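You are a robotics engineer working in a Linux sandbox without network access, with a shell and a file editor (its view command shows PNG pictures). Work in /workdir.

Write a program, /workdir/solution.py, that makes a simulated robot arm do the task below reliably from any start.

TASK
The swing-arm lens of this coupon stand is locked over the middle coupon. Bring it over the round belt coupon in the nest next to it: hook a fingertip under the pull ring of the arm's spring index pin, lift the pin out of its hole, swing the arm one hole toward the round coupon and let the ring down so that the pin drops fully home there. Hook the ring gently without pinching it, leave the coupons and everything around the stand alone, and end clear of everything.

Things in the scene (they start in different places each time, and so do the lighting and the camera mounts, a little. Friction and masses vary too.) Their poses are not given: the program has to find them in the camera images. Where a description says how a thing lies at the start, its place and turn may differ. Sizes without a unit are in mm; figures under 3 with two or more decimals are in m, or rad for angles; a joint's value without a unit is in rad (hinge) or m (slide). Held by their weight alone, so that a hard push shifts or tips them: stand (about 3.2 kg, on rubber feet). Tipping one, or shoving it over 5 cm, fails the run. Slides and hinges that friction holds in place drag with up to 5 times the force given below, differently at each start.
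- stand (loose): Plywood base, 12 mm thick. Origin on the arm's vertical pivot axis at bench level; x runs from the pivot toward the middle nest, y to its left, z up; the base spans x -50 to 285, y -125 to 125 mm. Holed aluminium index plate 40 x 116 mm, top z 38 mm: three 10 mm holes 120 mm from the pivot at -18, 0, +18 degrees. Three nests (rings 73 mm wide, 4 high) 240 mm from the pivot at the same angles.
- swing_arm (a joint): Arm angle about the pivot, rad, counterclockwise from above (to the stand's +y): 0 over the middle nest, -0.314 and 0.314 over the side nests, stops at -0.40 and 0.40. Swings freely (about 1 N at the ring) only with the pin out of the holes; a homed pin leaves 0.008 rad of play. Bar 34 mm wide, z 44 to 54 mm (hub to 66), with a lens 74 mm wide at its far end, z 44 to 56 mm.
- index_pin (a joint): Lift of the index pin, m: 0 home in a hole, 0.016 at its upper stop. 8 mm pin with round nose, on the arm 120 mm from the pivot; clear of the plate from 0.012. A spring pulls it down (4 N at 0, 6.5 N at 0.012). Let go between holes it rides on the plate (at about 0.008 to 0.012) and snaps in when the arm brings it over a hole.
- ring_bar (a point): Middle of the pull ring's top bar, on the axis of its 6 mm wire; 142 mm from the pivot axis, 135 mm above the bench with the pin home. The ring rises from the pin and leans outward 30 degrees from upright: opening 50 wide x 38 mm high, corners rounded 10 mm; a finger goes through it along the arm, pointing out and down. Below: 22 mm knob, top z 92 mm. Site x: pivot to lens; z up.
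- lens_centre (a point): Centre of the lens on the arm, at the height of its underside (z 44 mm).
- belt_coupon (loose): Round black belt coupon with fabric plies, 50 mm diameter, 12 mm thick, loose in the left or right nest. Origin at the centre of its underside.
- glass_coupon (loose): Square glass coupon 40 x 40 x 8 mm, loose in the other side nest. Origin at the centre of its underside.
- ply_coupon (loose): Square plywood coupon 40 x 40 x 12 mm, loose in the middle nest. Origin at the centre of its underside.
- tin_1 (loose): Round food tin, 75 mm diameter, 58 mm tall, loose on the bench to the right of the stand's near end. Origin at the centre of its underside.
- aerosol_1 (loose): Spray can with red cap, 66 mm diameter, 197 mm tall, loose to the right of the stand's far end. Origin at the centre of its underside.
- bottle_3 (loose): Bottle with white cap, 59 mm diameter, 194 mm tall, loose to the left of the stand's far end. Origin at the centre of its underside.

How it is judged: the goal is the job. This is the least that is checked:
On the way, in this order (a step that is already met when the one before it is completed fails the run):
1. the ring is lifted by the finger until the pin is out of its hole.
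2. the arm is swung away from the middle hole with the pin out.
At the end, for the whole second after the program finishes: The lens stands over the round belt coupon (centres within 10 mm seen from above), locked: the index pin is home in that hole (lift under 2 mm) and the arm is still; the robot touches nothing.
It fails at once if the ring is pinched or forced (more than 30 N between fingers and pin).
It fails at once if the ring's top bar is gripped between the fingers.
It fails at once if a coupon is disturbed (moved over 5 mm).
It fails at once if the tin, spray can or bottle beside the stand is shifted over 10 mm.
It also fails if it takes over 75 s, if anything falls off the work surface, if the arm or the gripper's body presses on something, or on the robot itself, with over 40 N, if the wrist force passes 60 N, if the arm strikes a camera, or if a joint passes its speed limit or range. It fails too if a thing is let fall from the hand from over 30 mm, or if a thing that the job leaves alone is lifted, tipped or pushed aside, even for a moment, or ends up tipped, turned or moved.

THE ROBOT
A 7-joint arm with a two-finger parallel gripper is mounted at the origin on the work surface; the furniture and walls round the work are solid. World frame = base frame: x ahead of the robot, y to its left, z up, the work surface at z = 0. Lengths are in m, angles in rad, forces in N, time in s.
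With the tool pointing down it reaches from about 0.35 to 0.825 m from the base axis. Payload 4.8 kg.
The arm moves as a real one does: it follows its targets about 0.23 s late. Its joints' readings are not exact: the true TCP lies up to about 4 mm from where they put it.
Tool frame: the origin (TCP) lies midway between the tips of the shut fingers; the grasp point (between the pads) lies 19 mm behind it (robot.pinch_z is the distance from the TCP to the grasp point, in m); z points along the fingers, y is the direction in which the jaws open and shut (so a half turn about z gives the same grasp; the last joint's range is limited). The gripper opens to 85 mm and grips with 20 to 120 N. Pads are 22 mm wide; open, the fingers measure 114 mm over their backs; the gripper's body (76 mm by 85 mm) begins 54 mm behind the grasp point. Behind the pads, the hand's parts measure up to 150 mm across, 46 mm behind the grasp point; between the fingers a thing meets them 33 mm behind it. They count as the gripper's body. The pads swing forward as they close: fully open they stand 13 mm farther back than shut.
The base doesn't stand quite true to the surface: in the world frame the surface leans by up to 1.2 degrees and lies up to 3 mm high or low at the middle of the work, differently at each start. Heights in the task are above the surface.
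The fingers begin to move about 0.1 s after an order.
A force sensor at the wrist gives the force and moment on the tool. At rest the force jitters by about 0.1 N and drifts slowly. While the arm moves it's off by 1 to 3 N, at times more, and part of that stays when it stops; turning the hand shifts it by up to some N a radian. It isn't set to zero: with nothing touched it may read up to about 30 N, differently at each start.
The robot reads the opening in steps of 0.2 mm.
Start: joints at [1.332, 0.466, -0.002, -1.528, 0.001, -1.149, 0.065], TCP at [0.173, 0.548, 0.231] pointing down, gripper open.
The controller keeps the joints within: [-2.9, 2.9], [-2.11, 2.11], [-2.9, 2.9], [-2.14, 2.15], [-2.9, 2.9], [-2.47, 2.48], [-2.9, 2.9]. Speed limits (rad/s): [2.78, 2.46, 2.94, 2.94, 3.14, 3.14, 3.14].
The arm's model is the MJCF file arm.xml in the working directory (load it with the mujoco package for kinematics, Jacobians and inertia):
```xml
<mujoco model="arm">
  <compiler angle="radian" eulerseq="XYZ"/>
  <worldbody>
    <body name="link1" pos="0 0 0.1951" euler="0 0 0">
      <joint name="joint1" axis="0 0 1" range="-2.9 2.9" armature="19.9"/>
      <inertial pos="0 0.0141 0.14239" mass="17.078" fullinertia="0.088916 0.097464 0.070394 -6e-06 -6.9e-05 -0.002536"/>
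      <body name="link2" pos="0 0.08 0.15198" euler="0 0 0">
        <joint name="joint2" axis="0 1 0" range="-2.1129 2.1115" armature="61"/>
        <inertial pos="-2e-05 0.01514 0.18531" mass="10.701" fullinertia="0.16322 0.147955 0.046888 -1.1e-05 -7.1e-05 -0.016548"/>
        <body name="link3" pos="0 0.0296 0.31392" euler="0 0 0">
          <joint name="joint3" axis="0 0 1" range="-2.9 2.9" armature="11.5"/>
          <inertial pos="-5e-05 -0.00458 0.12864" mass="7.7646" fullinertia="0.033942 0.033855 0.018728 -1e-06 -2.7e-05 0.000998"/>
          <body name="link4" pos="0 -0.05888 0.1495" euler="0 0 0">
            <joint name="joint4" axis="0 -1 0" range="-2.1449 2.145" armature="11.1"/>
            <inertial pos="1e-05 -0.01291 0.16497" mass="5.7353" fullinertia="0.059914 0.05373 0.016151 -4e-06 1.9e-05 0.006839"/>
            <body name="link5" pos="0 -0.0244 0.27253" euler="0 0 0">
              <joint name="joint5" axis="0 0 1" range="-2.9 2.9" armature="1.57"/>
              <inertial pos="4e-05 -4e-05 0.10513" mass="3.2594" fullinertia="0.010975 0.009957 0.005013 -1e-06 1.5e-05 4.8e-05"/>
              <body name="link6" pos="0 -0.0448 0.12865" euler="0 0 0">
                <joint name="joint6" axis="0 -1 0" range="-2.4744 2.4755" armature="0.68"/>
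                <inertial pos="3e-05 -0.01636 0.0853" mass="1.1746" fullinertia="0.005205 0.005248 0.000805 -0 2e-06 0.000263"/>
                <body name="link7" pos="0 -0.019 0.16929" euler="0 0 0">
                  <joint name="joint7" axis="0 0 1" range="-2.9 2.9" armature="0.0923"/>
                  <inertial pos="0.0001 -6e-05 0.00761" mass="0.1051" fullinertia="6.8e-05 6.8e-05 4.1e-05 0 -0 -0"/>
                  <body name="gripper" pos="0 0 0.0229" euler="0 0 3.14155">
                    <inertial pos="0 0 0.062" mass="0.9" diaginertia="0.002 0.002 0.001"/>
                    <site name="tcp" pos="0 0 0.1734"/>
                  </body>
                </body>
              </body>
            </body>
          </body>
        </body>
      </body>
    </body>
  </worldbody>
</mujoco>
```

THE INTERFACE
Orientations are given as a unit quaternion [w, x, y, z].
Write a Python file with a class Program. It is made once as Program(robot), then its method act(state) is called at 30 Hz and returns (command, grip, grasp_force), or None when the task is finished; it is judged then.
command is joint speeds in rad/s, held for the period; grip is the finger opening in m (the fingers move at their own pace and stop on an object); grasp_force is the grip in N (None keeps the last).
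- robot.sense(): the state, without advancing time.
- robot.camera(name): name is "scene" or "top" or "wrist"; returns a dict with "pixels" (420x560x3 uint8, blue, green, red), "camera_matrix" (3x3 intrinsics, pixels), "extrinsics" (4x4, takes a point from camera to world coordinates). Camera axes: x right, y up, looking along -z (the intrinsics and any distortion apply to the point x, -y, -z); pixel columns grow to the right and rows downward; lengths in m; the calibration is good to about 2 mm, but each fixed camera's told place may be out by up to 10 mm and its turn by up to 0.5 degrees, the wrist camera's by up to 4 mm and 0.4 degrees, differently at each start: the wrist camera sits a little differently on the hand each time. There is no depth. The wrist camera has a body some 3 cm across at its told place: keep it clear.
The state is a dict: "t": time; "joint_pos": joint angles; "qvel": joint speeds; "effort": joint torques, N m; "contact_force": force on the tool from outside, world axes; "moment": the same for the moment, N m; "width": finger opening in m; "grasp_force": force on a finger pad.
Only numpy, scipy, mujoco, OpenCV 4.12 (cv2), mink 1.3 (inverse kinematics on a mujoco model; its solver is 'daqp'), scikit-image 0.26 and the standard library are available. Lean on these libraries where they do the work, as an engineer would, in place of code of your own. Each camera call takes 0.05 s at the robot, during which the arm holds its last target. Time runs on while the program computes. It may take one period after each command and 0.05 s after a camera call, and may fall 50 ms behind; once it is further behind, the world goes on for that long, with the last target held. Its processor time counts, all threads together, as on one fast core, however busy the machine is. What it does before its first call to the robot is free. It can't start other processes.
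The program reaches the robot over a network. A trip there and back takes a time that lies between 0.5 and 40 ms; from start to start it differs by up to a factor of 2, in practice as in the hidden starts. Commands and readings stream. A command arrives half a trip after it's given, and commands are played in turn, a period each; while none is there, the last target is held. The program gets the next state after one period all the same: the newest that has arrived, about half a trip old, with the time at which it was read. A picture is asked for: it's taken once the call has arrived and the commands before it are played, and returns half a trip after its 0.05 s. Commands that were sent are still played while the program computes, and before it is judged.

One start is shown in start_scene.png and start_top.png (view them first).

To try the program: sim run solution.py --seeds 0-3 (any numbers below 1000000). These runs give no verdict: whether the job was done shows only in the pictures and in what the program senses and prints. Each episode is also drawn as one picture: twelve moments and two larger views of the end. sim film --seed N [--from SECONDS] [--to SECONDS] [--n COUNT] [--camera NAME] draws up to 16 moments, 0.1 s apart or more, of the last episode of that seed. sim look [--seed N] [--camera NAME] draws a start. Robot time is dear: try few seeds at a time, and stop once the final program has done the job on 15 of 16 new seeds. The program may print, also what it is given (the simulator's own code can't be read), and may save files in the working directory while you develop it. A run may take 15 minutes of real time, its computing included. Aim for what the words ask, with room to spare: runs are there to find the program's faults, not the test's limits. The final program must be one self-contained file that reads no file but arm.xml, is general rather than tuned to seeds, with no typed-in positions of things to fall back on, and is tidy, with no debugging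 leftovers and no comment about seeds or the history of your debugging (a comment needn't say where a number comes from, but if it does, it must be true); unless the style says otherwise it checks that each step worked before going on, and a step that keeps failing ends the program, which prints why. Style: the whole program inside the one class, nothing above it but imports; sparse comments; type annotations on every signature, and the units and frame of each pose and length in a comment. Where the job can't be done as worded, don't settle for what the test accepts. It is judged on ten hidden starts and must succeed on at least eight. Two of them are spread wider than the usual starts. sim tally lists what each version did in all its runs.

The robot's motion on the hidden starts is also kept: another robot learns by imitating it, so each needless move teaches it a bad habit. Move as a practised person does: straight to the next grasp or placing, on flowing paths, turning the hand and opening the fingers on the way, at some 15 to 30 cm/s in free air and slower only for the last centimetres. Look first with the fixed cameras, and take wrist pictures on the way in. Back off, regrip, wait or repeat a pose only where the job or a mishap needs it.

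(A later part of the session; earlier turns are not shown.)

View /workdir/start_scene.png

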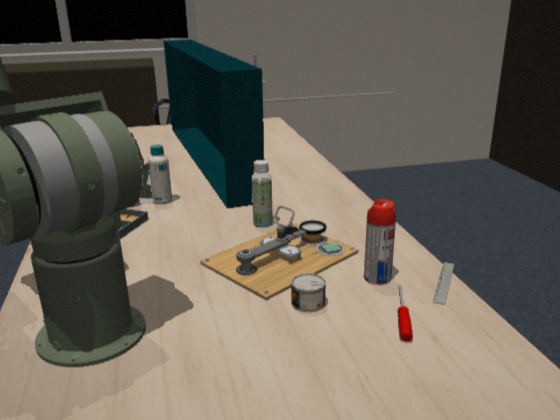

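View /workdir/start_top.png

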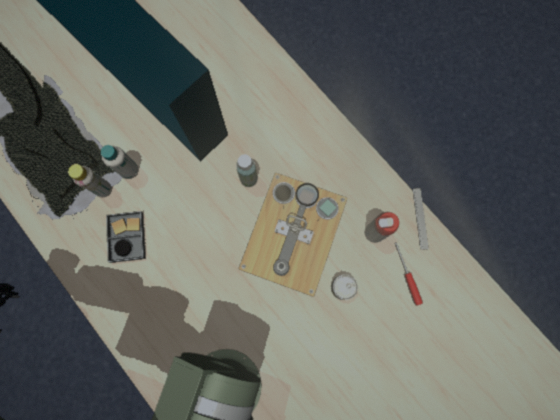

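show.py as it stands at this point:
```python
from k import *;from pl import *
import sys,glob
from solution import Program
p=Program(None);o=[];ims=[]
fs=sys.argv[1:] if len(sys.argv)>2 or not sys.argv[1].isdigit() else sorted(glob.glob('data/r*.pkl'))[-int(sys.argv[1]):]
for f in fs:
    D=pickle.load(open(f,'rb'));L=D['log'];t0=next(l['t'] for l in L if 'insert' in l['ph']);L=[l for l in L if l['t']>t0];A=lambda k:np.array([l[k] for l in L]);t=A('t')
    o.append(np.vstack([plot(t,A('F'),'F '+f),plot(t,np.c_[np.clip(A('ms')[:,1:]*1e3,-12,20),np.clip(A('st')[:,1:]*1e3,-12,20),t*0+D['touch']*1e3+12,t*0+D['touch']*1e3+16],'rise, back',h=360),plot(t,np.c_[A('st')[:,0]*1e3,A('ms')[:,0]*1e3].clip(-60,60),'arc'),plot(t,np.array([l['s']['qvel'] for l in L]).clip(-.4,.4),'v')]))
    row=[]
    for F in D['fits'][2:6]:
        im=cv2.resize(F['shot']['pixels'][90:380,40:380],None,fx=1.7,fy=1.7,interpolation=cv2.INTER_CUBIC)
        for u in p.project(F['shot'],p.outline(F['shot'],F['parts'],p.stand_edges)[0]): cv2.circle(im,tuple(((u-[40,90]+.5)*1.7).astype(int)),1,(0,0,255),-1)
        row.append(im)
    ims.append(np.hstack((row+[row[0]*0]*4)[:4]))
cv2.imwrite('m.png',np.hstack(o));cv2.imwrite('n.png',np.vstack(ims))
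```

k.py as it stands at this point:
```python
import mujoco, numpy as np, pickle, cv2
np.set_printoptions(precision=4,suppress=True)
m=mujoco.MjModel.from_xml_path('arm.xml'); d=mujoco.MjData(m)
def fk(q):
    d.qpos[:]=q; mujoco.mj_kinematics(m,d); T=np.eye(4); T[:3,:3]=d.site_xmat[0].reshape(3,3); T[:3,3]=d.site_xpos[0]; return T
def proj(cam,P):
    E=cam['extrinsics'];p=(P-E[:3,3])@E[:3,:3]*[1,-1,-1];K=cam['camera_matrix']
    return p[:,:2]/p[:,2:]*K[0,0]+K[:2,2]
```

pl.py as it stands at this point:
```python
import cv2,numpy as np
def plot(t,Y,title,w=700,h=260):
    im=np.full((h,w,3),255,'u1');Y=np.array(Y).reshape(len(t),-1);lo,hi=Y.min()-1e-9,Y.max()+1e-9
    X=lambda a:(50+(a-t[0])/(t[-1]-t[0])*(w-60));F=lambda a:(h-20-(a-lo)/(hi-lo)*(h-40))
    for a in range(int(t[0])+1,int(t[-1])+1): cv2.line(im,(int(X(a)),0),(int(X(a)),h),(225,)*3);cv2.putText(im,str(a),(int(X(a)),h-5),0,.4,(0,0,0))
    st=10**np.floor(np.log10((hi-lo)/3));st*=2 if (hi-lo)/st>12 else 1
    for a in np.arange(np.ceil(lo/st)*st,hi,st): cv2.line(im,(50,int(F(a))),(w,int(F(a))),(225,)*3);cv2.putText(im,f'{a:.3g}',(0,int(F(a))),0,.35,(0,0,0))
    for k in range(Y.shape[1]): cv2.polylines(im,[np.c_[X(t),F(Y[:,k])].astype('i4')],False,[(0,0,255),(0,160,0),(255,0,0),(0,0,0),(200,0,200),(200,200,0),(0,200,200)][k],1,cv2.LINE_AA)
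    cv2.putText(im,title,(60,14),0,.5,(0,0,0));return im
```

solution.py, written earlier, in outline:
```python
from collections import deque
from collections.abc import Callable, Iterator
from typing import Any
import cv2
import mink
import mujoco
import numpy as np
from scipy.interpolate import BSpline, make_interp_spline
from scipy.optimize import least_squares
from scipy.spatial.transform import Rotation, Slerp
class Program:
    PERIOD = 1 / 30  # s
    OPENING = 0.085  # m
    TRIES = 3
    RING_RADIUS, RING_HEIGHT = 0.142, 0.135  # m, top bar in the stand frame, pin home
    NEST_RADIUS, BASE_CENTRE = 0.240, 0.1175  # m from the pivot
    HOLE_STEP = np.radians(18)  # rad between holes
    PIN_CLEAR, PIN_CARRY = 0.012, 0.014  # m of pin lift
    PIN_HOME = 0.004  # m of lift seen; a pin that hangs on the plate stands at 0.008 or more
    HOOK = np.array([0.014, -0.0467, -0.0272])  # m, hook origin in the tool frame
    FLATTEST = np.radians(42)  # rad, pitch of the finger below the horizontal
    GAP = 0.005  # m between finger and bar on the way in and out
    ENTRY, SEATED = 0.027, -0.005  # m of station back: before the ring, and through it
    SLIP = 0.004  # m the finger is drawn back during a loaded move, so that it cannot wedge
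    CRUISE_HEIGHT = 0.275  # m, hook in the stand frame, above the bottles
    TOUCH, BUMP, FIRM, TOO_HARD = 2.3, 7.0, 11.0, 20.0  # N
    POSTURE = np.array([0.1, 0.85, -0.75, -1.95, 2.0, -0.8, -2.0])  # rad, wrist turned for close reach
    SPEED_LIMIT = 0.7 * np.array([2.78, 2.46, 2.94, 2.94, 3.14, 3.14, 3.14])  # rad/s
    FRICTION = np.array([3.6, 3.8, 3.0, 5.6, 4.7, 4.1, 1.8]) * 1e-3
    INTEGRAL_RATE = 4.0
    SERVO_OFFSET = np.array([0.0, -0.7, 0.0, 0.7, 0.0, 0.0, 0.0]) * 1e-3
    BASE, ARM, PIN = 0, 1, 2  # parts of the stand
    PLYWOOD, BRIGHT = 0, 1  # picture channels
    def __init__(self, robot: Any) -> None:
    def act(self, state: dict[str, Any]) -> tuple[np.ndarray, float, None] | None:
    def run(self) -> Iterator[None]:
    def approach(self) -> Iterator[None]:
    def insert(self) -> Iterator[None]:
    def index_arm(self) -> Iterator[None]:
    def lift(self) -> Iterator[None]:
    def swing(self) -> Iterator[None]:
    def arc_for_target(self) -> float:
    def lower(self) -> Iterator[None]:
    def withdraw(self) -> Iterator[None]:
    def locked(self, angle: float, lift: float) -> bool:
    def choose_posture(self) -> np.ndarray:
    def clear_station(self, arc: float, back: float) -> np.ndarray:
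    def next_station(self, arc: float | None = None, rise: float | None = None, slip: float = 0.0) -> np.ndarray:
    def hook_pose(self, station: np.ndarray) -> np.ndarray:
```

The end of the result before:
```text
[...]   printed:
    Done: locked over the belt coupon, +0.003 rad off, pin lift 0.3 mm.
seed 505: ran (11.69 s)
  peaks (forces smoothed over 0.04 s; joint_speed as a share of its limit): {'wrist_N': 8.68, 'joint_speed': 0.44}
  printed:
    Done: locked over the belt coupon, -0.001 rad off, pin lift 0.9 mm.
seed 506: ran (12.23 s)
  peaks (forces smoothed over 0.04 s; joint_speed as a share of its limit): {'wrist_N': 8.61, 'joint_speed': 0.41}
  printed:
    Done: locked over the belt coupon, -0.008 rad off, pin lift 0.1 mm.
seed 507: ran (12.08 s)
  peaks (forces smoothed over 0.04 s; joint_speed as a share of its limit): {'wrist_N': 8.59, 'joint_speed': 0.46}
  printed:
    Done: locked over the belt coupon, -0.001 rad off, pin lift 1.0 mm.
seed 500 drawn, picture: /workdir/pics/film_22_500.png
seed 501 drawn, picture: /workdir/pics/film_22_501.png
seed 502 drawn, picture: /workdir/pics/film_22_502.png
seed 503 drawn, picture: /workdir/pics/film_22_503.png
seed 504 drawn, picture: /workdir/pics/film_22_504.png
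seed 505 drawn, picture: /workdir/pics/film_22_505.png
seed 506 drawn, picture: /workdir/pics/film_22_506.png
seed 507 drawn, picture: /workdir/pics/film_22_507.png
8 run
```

```bash
cd /workdir; cat solution.py devtail.py > dev.py; sim run dev.py --seeds 502; python show.py 1; python -c "
import cv2,numpy as np
a=cv2.imread('m.png');b=cv2.imread('n.png');b=np.vstack([b[:,:b.shape[1]//2],b[:,b.shape[1]//2:]]);b=cv2.resize(b,(int(b.shape[1]*a.shape[0]/b.shape[0]),a.shape[0]));cv2.imwrite('m.png',np.hstack([a,b]))"
```

View /workdir/m.png

```text
seed 502: ran (12.32 s)
  peaks (forces smoothed over 0.04 s; joint_speed as a share of its limit): {'wrist_N': 15.96, 'joint_speed': 0.43}
  printed:
    inspect t=7.54 angle-target 0.1279 lift 16.9 slip -1.7 sup 0.75
    inspect t=7.97 angle-target 0.0498 lift 13.5 slip -5.0 sup 0.71
    inspect t=9.57 angle-target -0.0005 lift 0.8 slip -5.8 sup 0.65
    inspect t=10.94 angle-target -0.0010 lift 0.3 slip -6.1 sup 0.82
    Done: locked over the belt coupon, -0.001 rad off, pin lift 0.3 mm.
    data/r921987460.pkl pitch 54 target -0.31 touch 2.1 pad [1.9 0.4 1.5] sup [0.75, 0.81, 0.81, 0.75, 0.71, 0.65, 0.82]
seed 502 drawn, picture: /workdir/pics/film_23_502.png
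1 run
```

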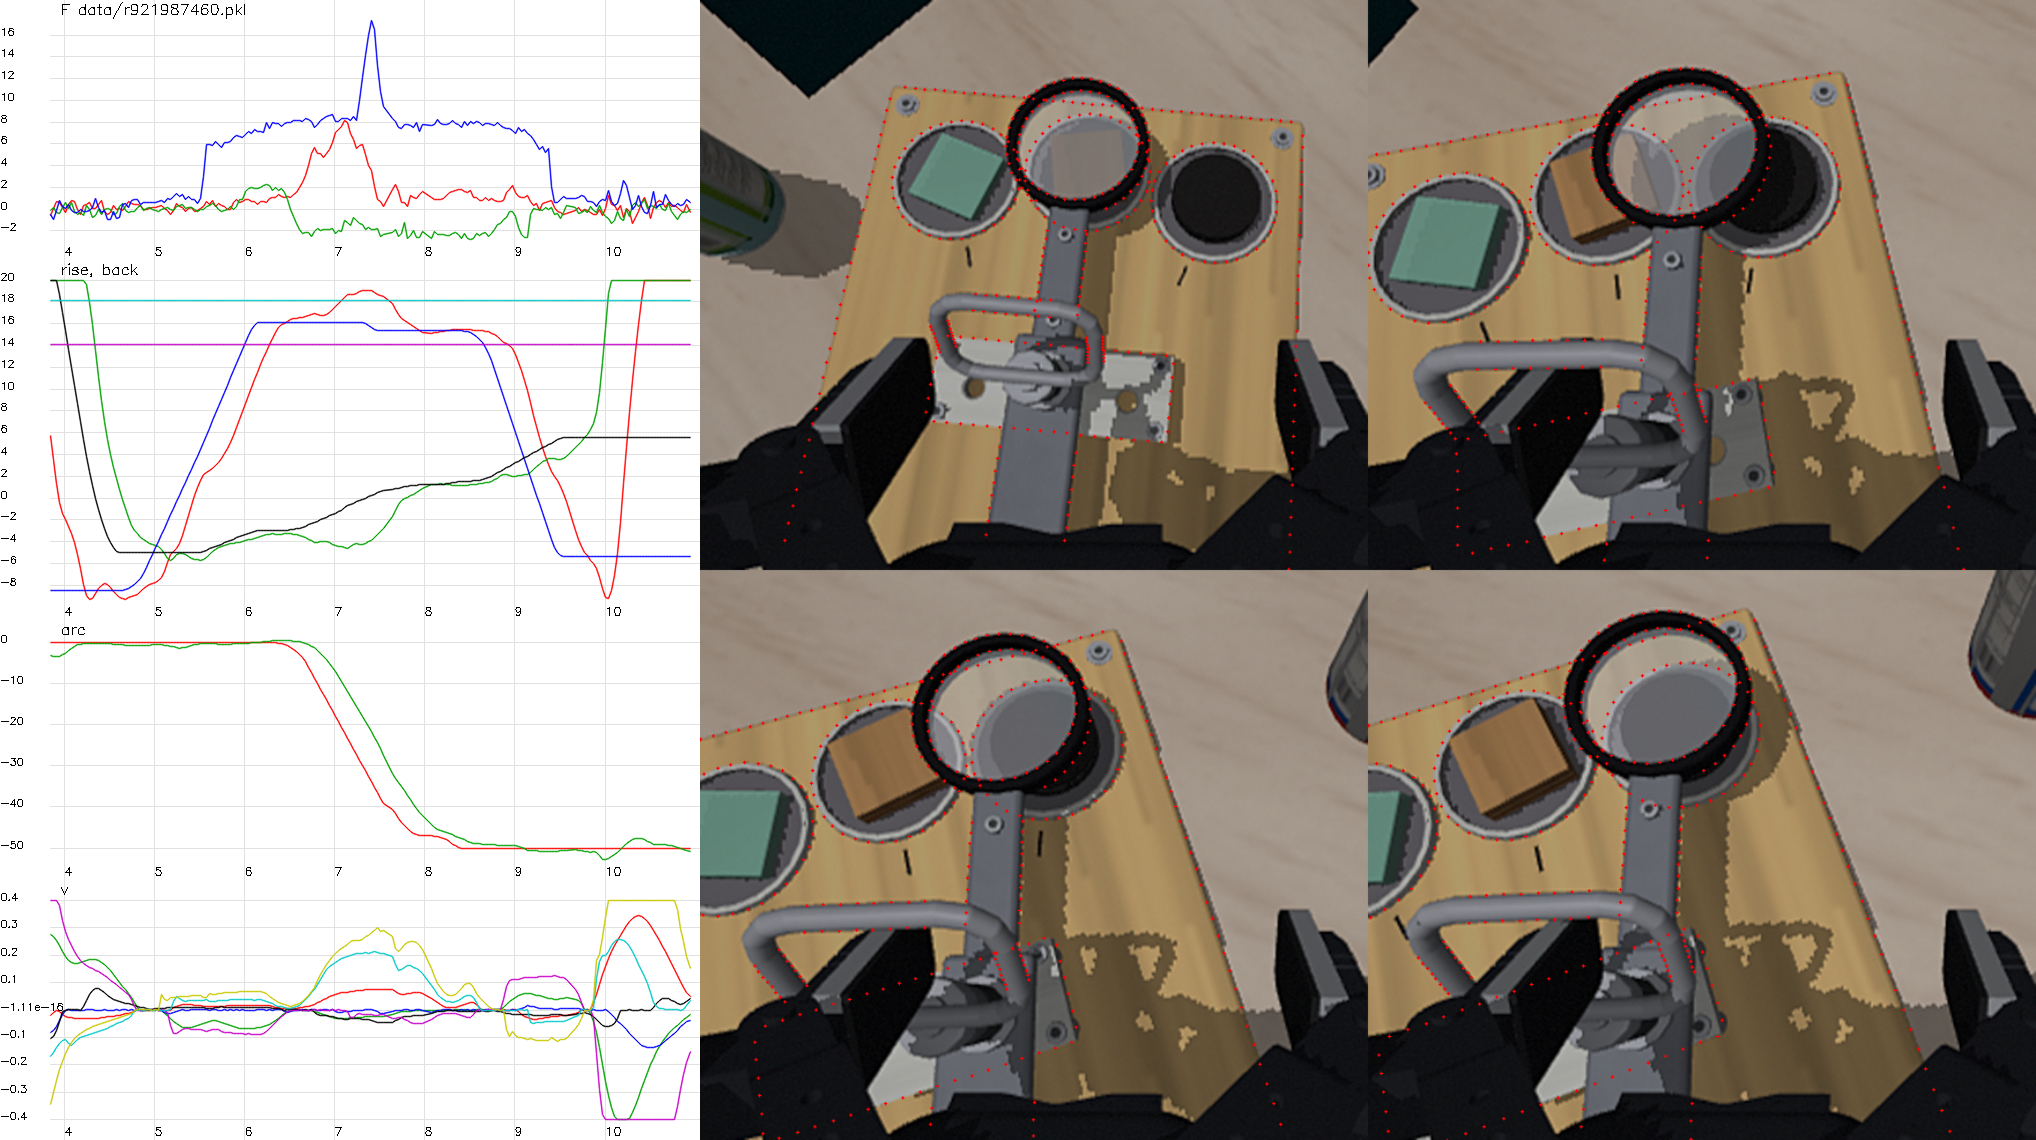

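```bash
cd /workdir; python -c "
from k import *;from pl import *
D=pickle.load(open('data/r921987460.pkl','rb'));L=[l for l in D['log'] if 4.5<l['t']<9.6];t=np.array([l['t'] for l in L]);Q=np.array([l['s']['joint_pos'] for l in L]);C=np.array([l['q'] for l in L]);E=np.array([l['s']['effort'] for l in L])
G=[]
for q in Q: d.qpos[:]=q;d.qvel[:]=0;mujoco.mj_forward(m,d);G.append(d.qfrc_bias.copy())
E-=G
cv2.imwrite('m.png',np.hstack([np.vstack([plot(t,(np.c_[Q[:,j],C[:,j]]-C[0,j])*1e3,f'q{j+1}',h=200) for j in range(6)]),np.vstack([plot(t,E[:,j],f'e{j+1}',h=200) for j in range(6)])]))"
```

View /workdir/m.png

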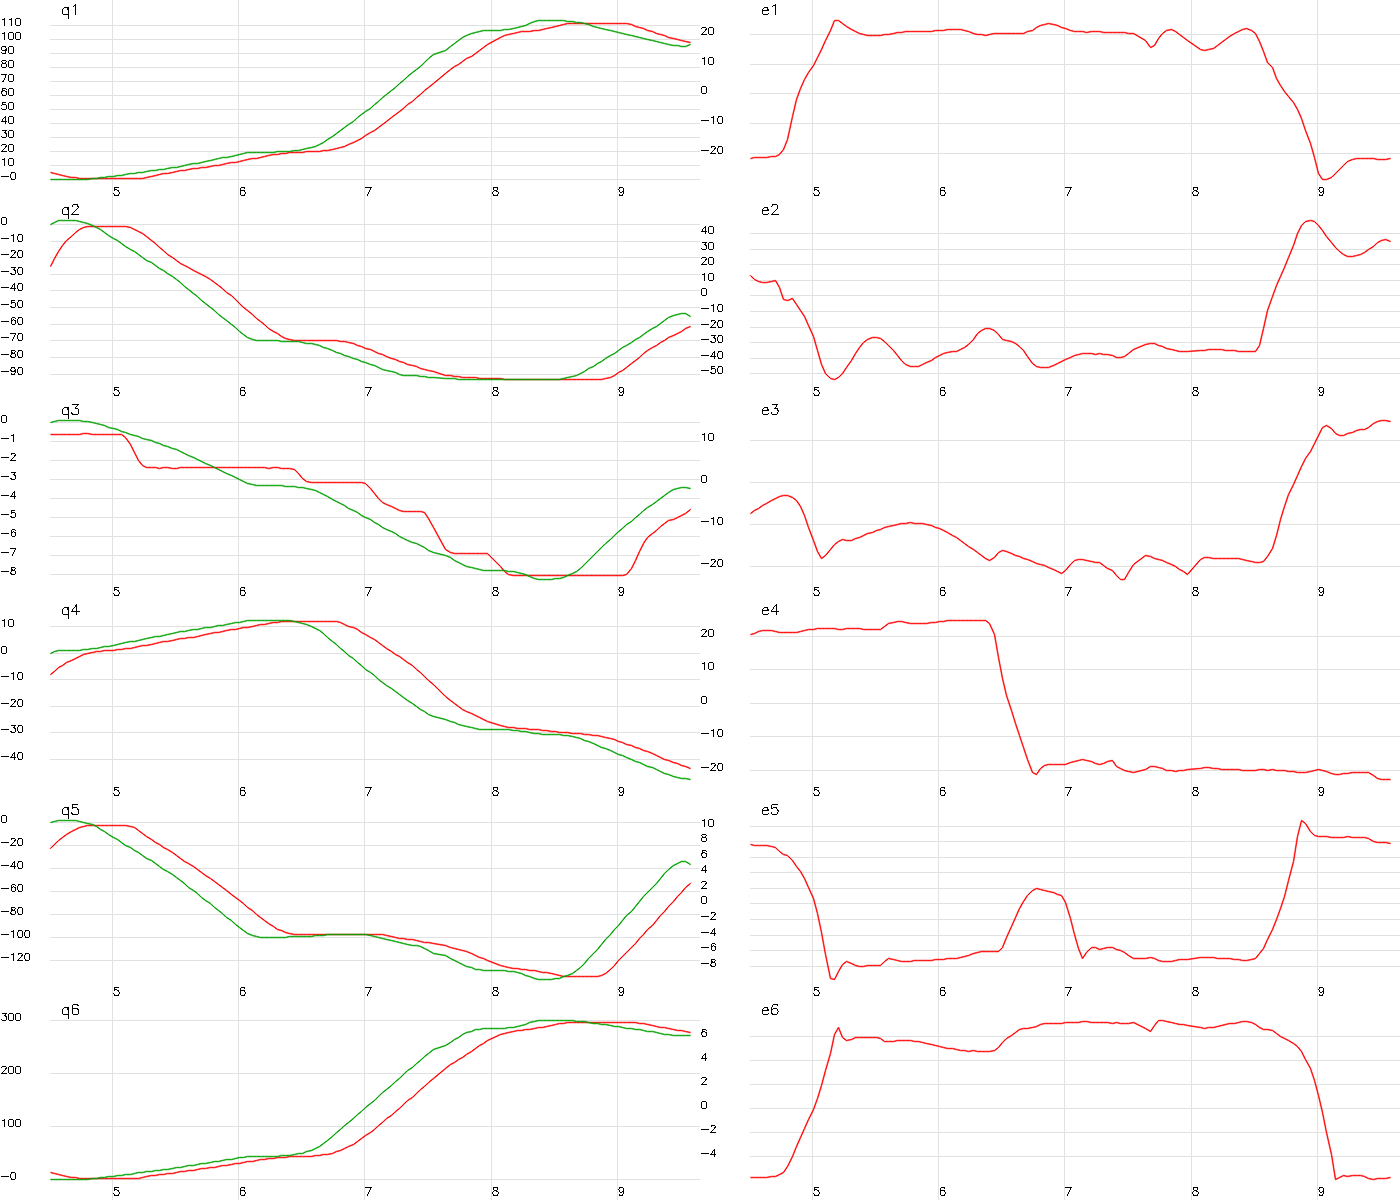

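```bash
cd /workdir; cat > t15.py <<'E'
from k import *;from pl import *
from solution import Program
from scipy.signal import lfilter
import sys
KP=np.array([5850,7960,4620,3890,1578,1394,398.]);KD=np.array([505,650,215,190,38,27,2.5])
D=pickle.load(open(sys.argv[1],'rb'));L=D['log'];t=np.array([l['t'] for l in L]);Q=np.array([l['s']['joint_pos'] for l in L]);V=np.array([l['s']['qvel'] for l in L]);C=np.array([l['q'] for l in L]);E=np.array([l['s']['effort'] for l in L])
p=Program(None);p.sent=Q[0]+p.SERVO_OFFSET;U=[];u=p.sent.copy()
for c in C: p.joints=c;u=u+p.joint_speeds()/30;U.append(u)
U=np.array(U)
for i,q in enumerate(Q): d.qpos[:]=q;d.qvel[:]=0;mujoco.mj_forward(m,d);E[i]-=d.qfrc_bias
h=.002;tt=np.arange(0,t[-1],h);tc=np.c_[t[1:]-1/30,t[1:]-1e-6].ravel();k=(t>4.5)&(t<9.6);o=[]
for j in range(6):
    def flt(X):
        r=np.interp(tt-.05,tc,np.c_[np.r_[X[0,j],X[:-2,j]],X[:-1,j]].ravel())-X[0,j];a=np.exp(-h/.091)
        for _ in(0,1): r=lfilter([1-a],[1,-a],r)
        return np.interp(t,tt,r+X[0,j])
    e=flt(U)-Q[:,j];e0=flt(C)-Q[:,j];I=(E[:,j]-KP[j]*e)
    o.append(np.hstack([plot(t[k],np.c_[e,e0,U[:,j]-C[:,j]][k]*1e3,f'q{j+1} e, e0, boost',h=220),plot(t[k],np.c_[E[:,j],I][k],'E, I',h=220)]))
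cv2.imwrite('m.png',np.vstack(o));print(Q[k][:,3].min(),Q[k][:,3].max())
E
python t15.py data/r921987460.pkl
```

View /workdir/m.png

```text
-2.020522731504889 -1.9652663023257975
```

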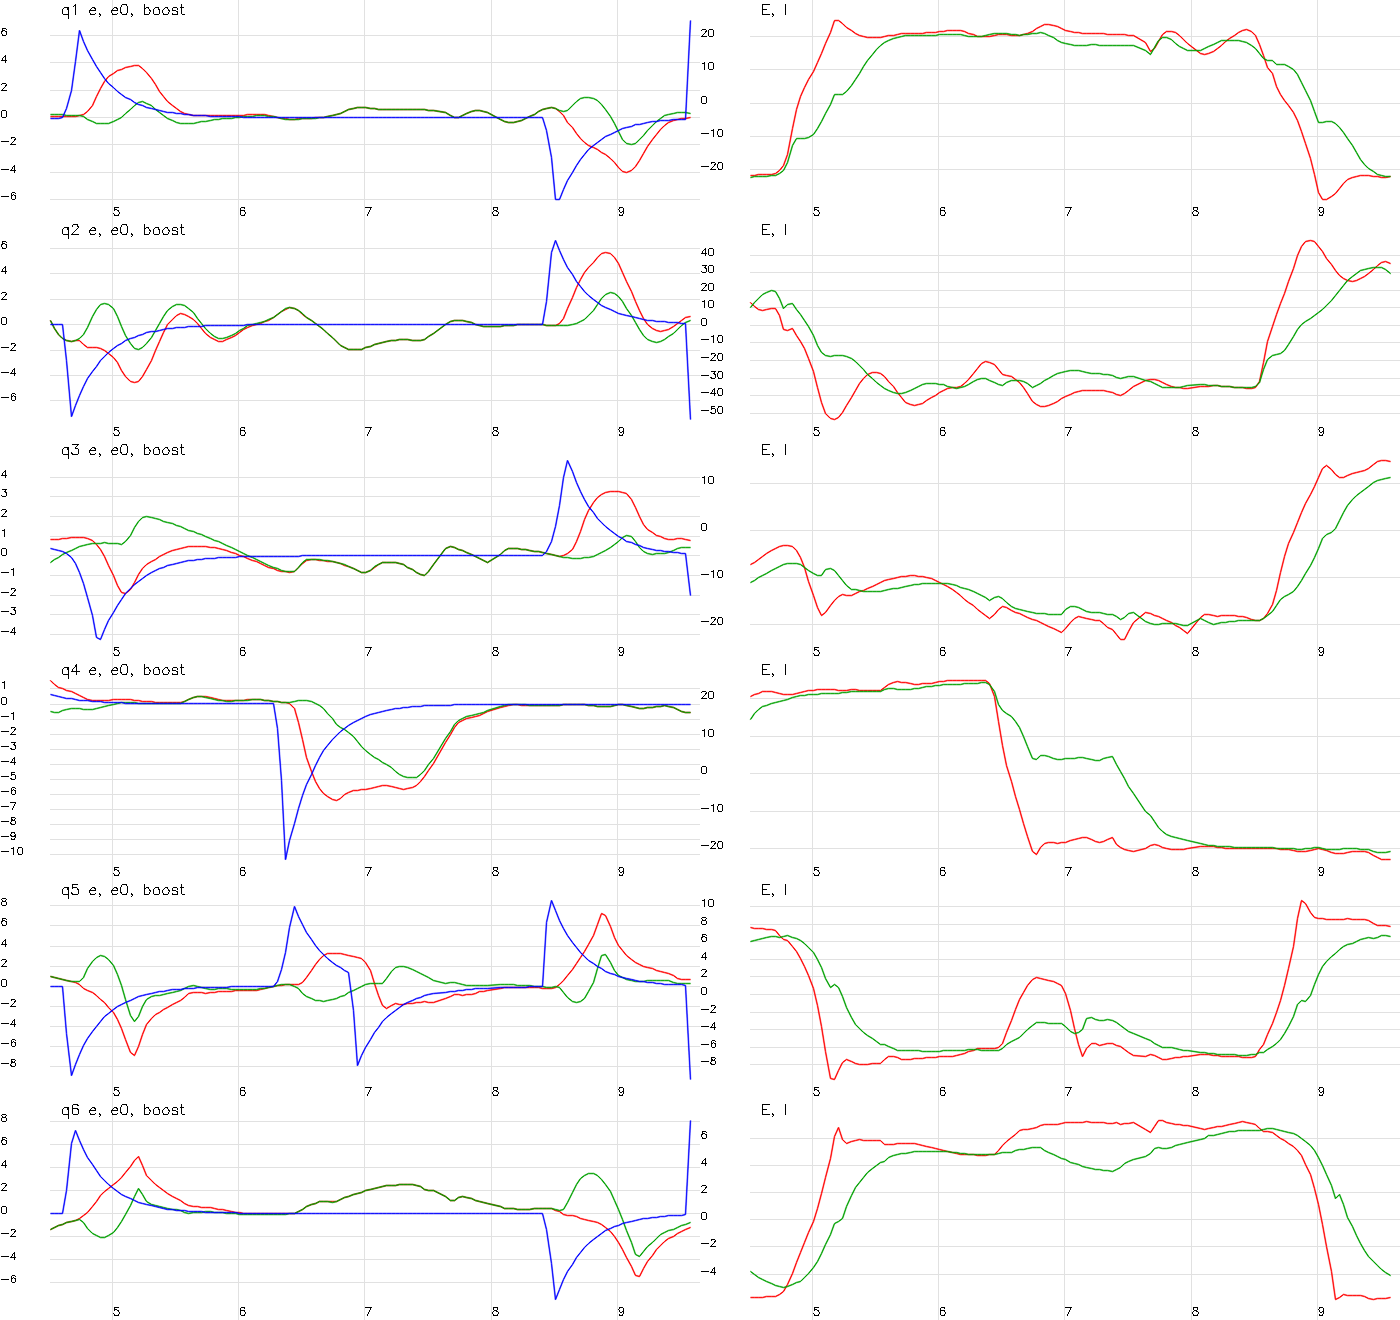

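```bash
cd /workdir; cat > t16.py <<'E'
from k import *;from pl import *
from solution import Program
from scipy.signal import lfilter
import sys
KP=np.array([5850,7960,4620,3890,1578,1394,398.]);KD=np.array([505,650,215,190,38,27,2.5]);cols=[]
for f in sys.argv[1:]:
  D=pickle.load(open(f,'rb'));L=D['log'];t=np.array([l['t'] for l in L]);Q=np.array([l['s']['joint_pos'] for l in L]);V=np.array([l['s']['qvel'] for l in L]);C=np.array([l['q'] for l in L]);E=np.array([l['s']['effort'] for l in L]);F=np.array([l['F'] for l in L])
  p=Program(None);p.sent=Q[0]+p.SERVO_OFFSET;U=[];u=p.sent.copy()
  for c in C: p.joints=c;u=u+p.joint_speeds()/30;U.append(u)
  U=np.array(U)
  for i,q in enumerate(Q): d.qpos[:]=q;d.qvel[:]=0;mujoco.mj_forward(m,d);E[i]-=d.qfrc_bias
  h=.002;tt=np.arange(0,t[-1],h);tc=np.c_[t[1:]-1/30,t[1:]-1e-6].ravel();k=(t>5.2)&(t<9.6)
  def err(j,dl):
        r=np.interp(tt-dl,tc,np.c_[np.r_[U[0,j],U[:-2,j]],U[:-1,j]].ravel())-U[0,j];a=np.exp(-h/.091)
        for _ in(0,1): r=lfilter([1-a],[1,-a],r)
        return np.interp(t,tt,r+U[0,j])-Q[:,j],np.interp(t,tt,np.gradient(r,h))-V[:,j]
  dl=min(np.arange(.03,.08,.0005),key=lambda x:abs(err(2,x)[0][(t>1.3)&(t<2.2)].mean()))
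  o=[plot(t[k],np.c_[F,np.linalg.norm(F,axis=1)][k],f+' %.3f'%dl,h=300)]
  for j in(1,3,4,5):
    e,de=err(j,dl);I=E[:,j]-KP[j]*e-KD[j]*de;o.append(plot(t[k],np.c_[np.gradient(I,t)/4/KP[j],e][k]*1e3,f'q{j+1} integrated, e',h=240))
  cols.append(np.vstack(o))
cv2.imwrite('m.png',np.hstack(cols))
E
python t16.py data/r921987460.pkl data/r921963220.pkl data/r921915986.pkl
```

View /workdir/m.png

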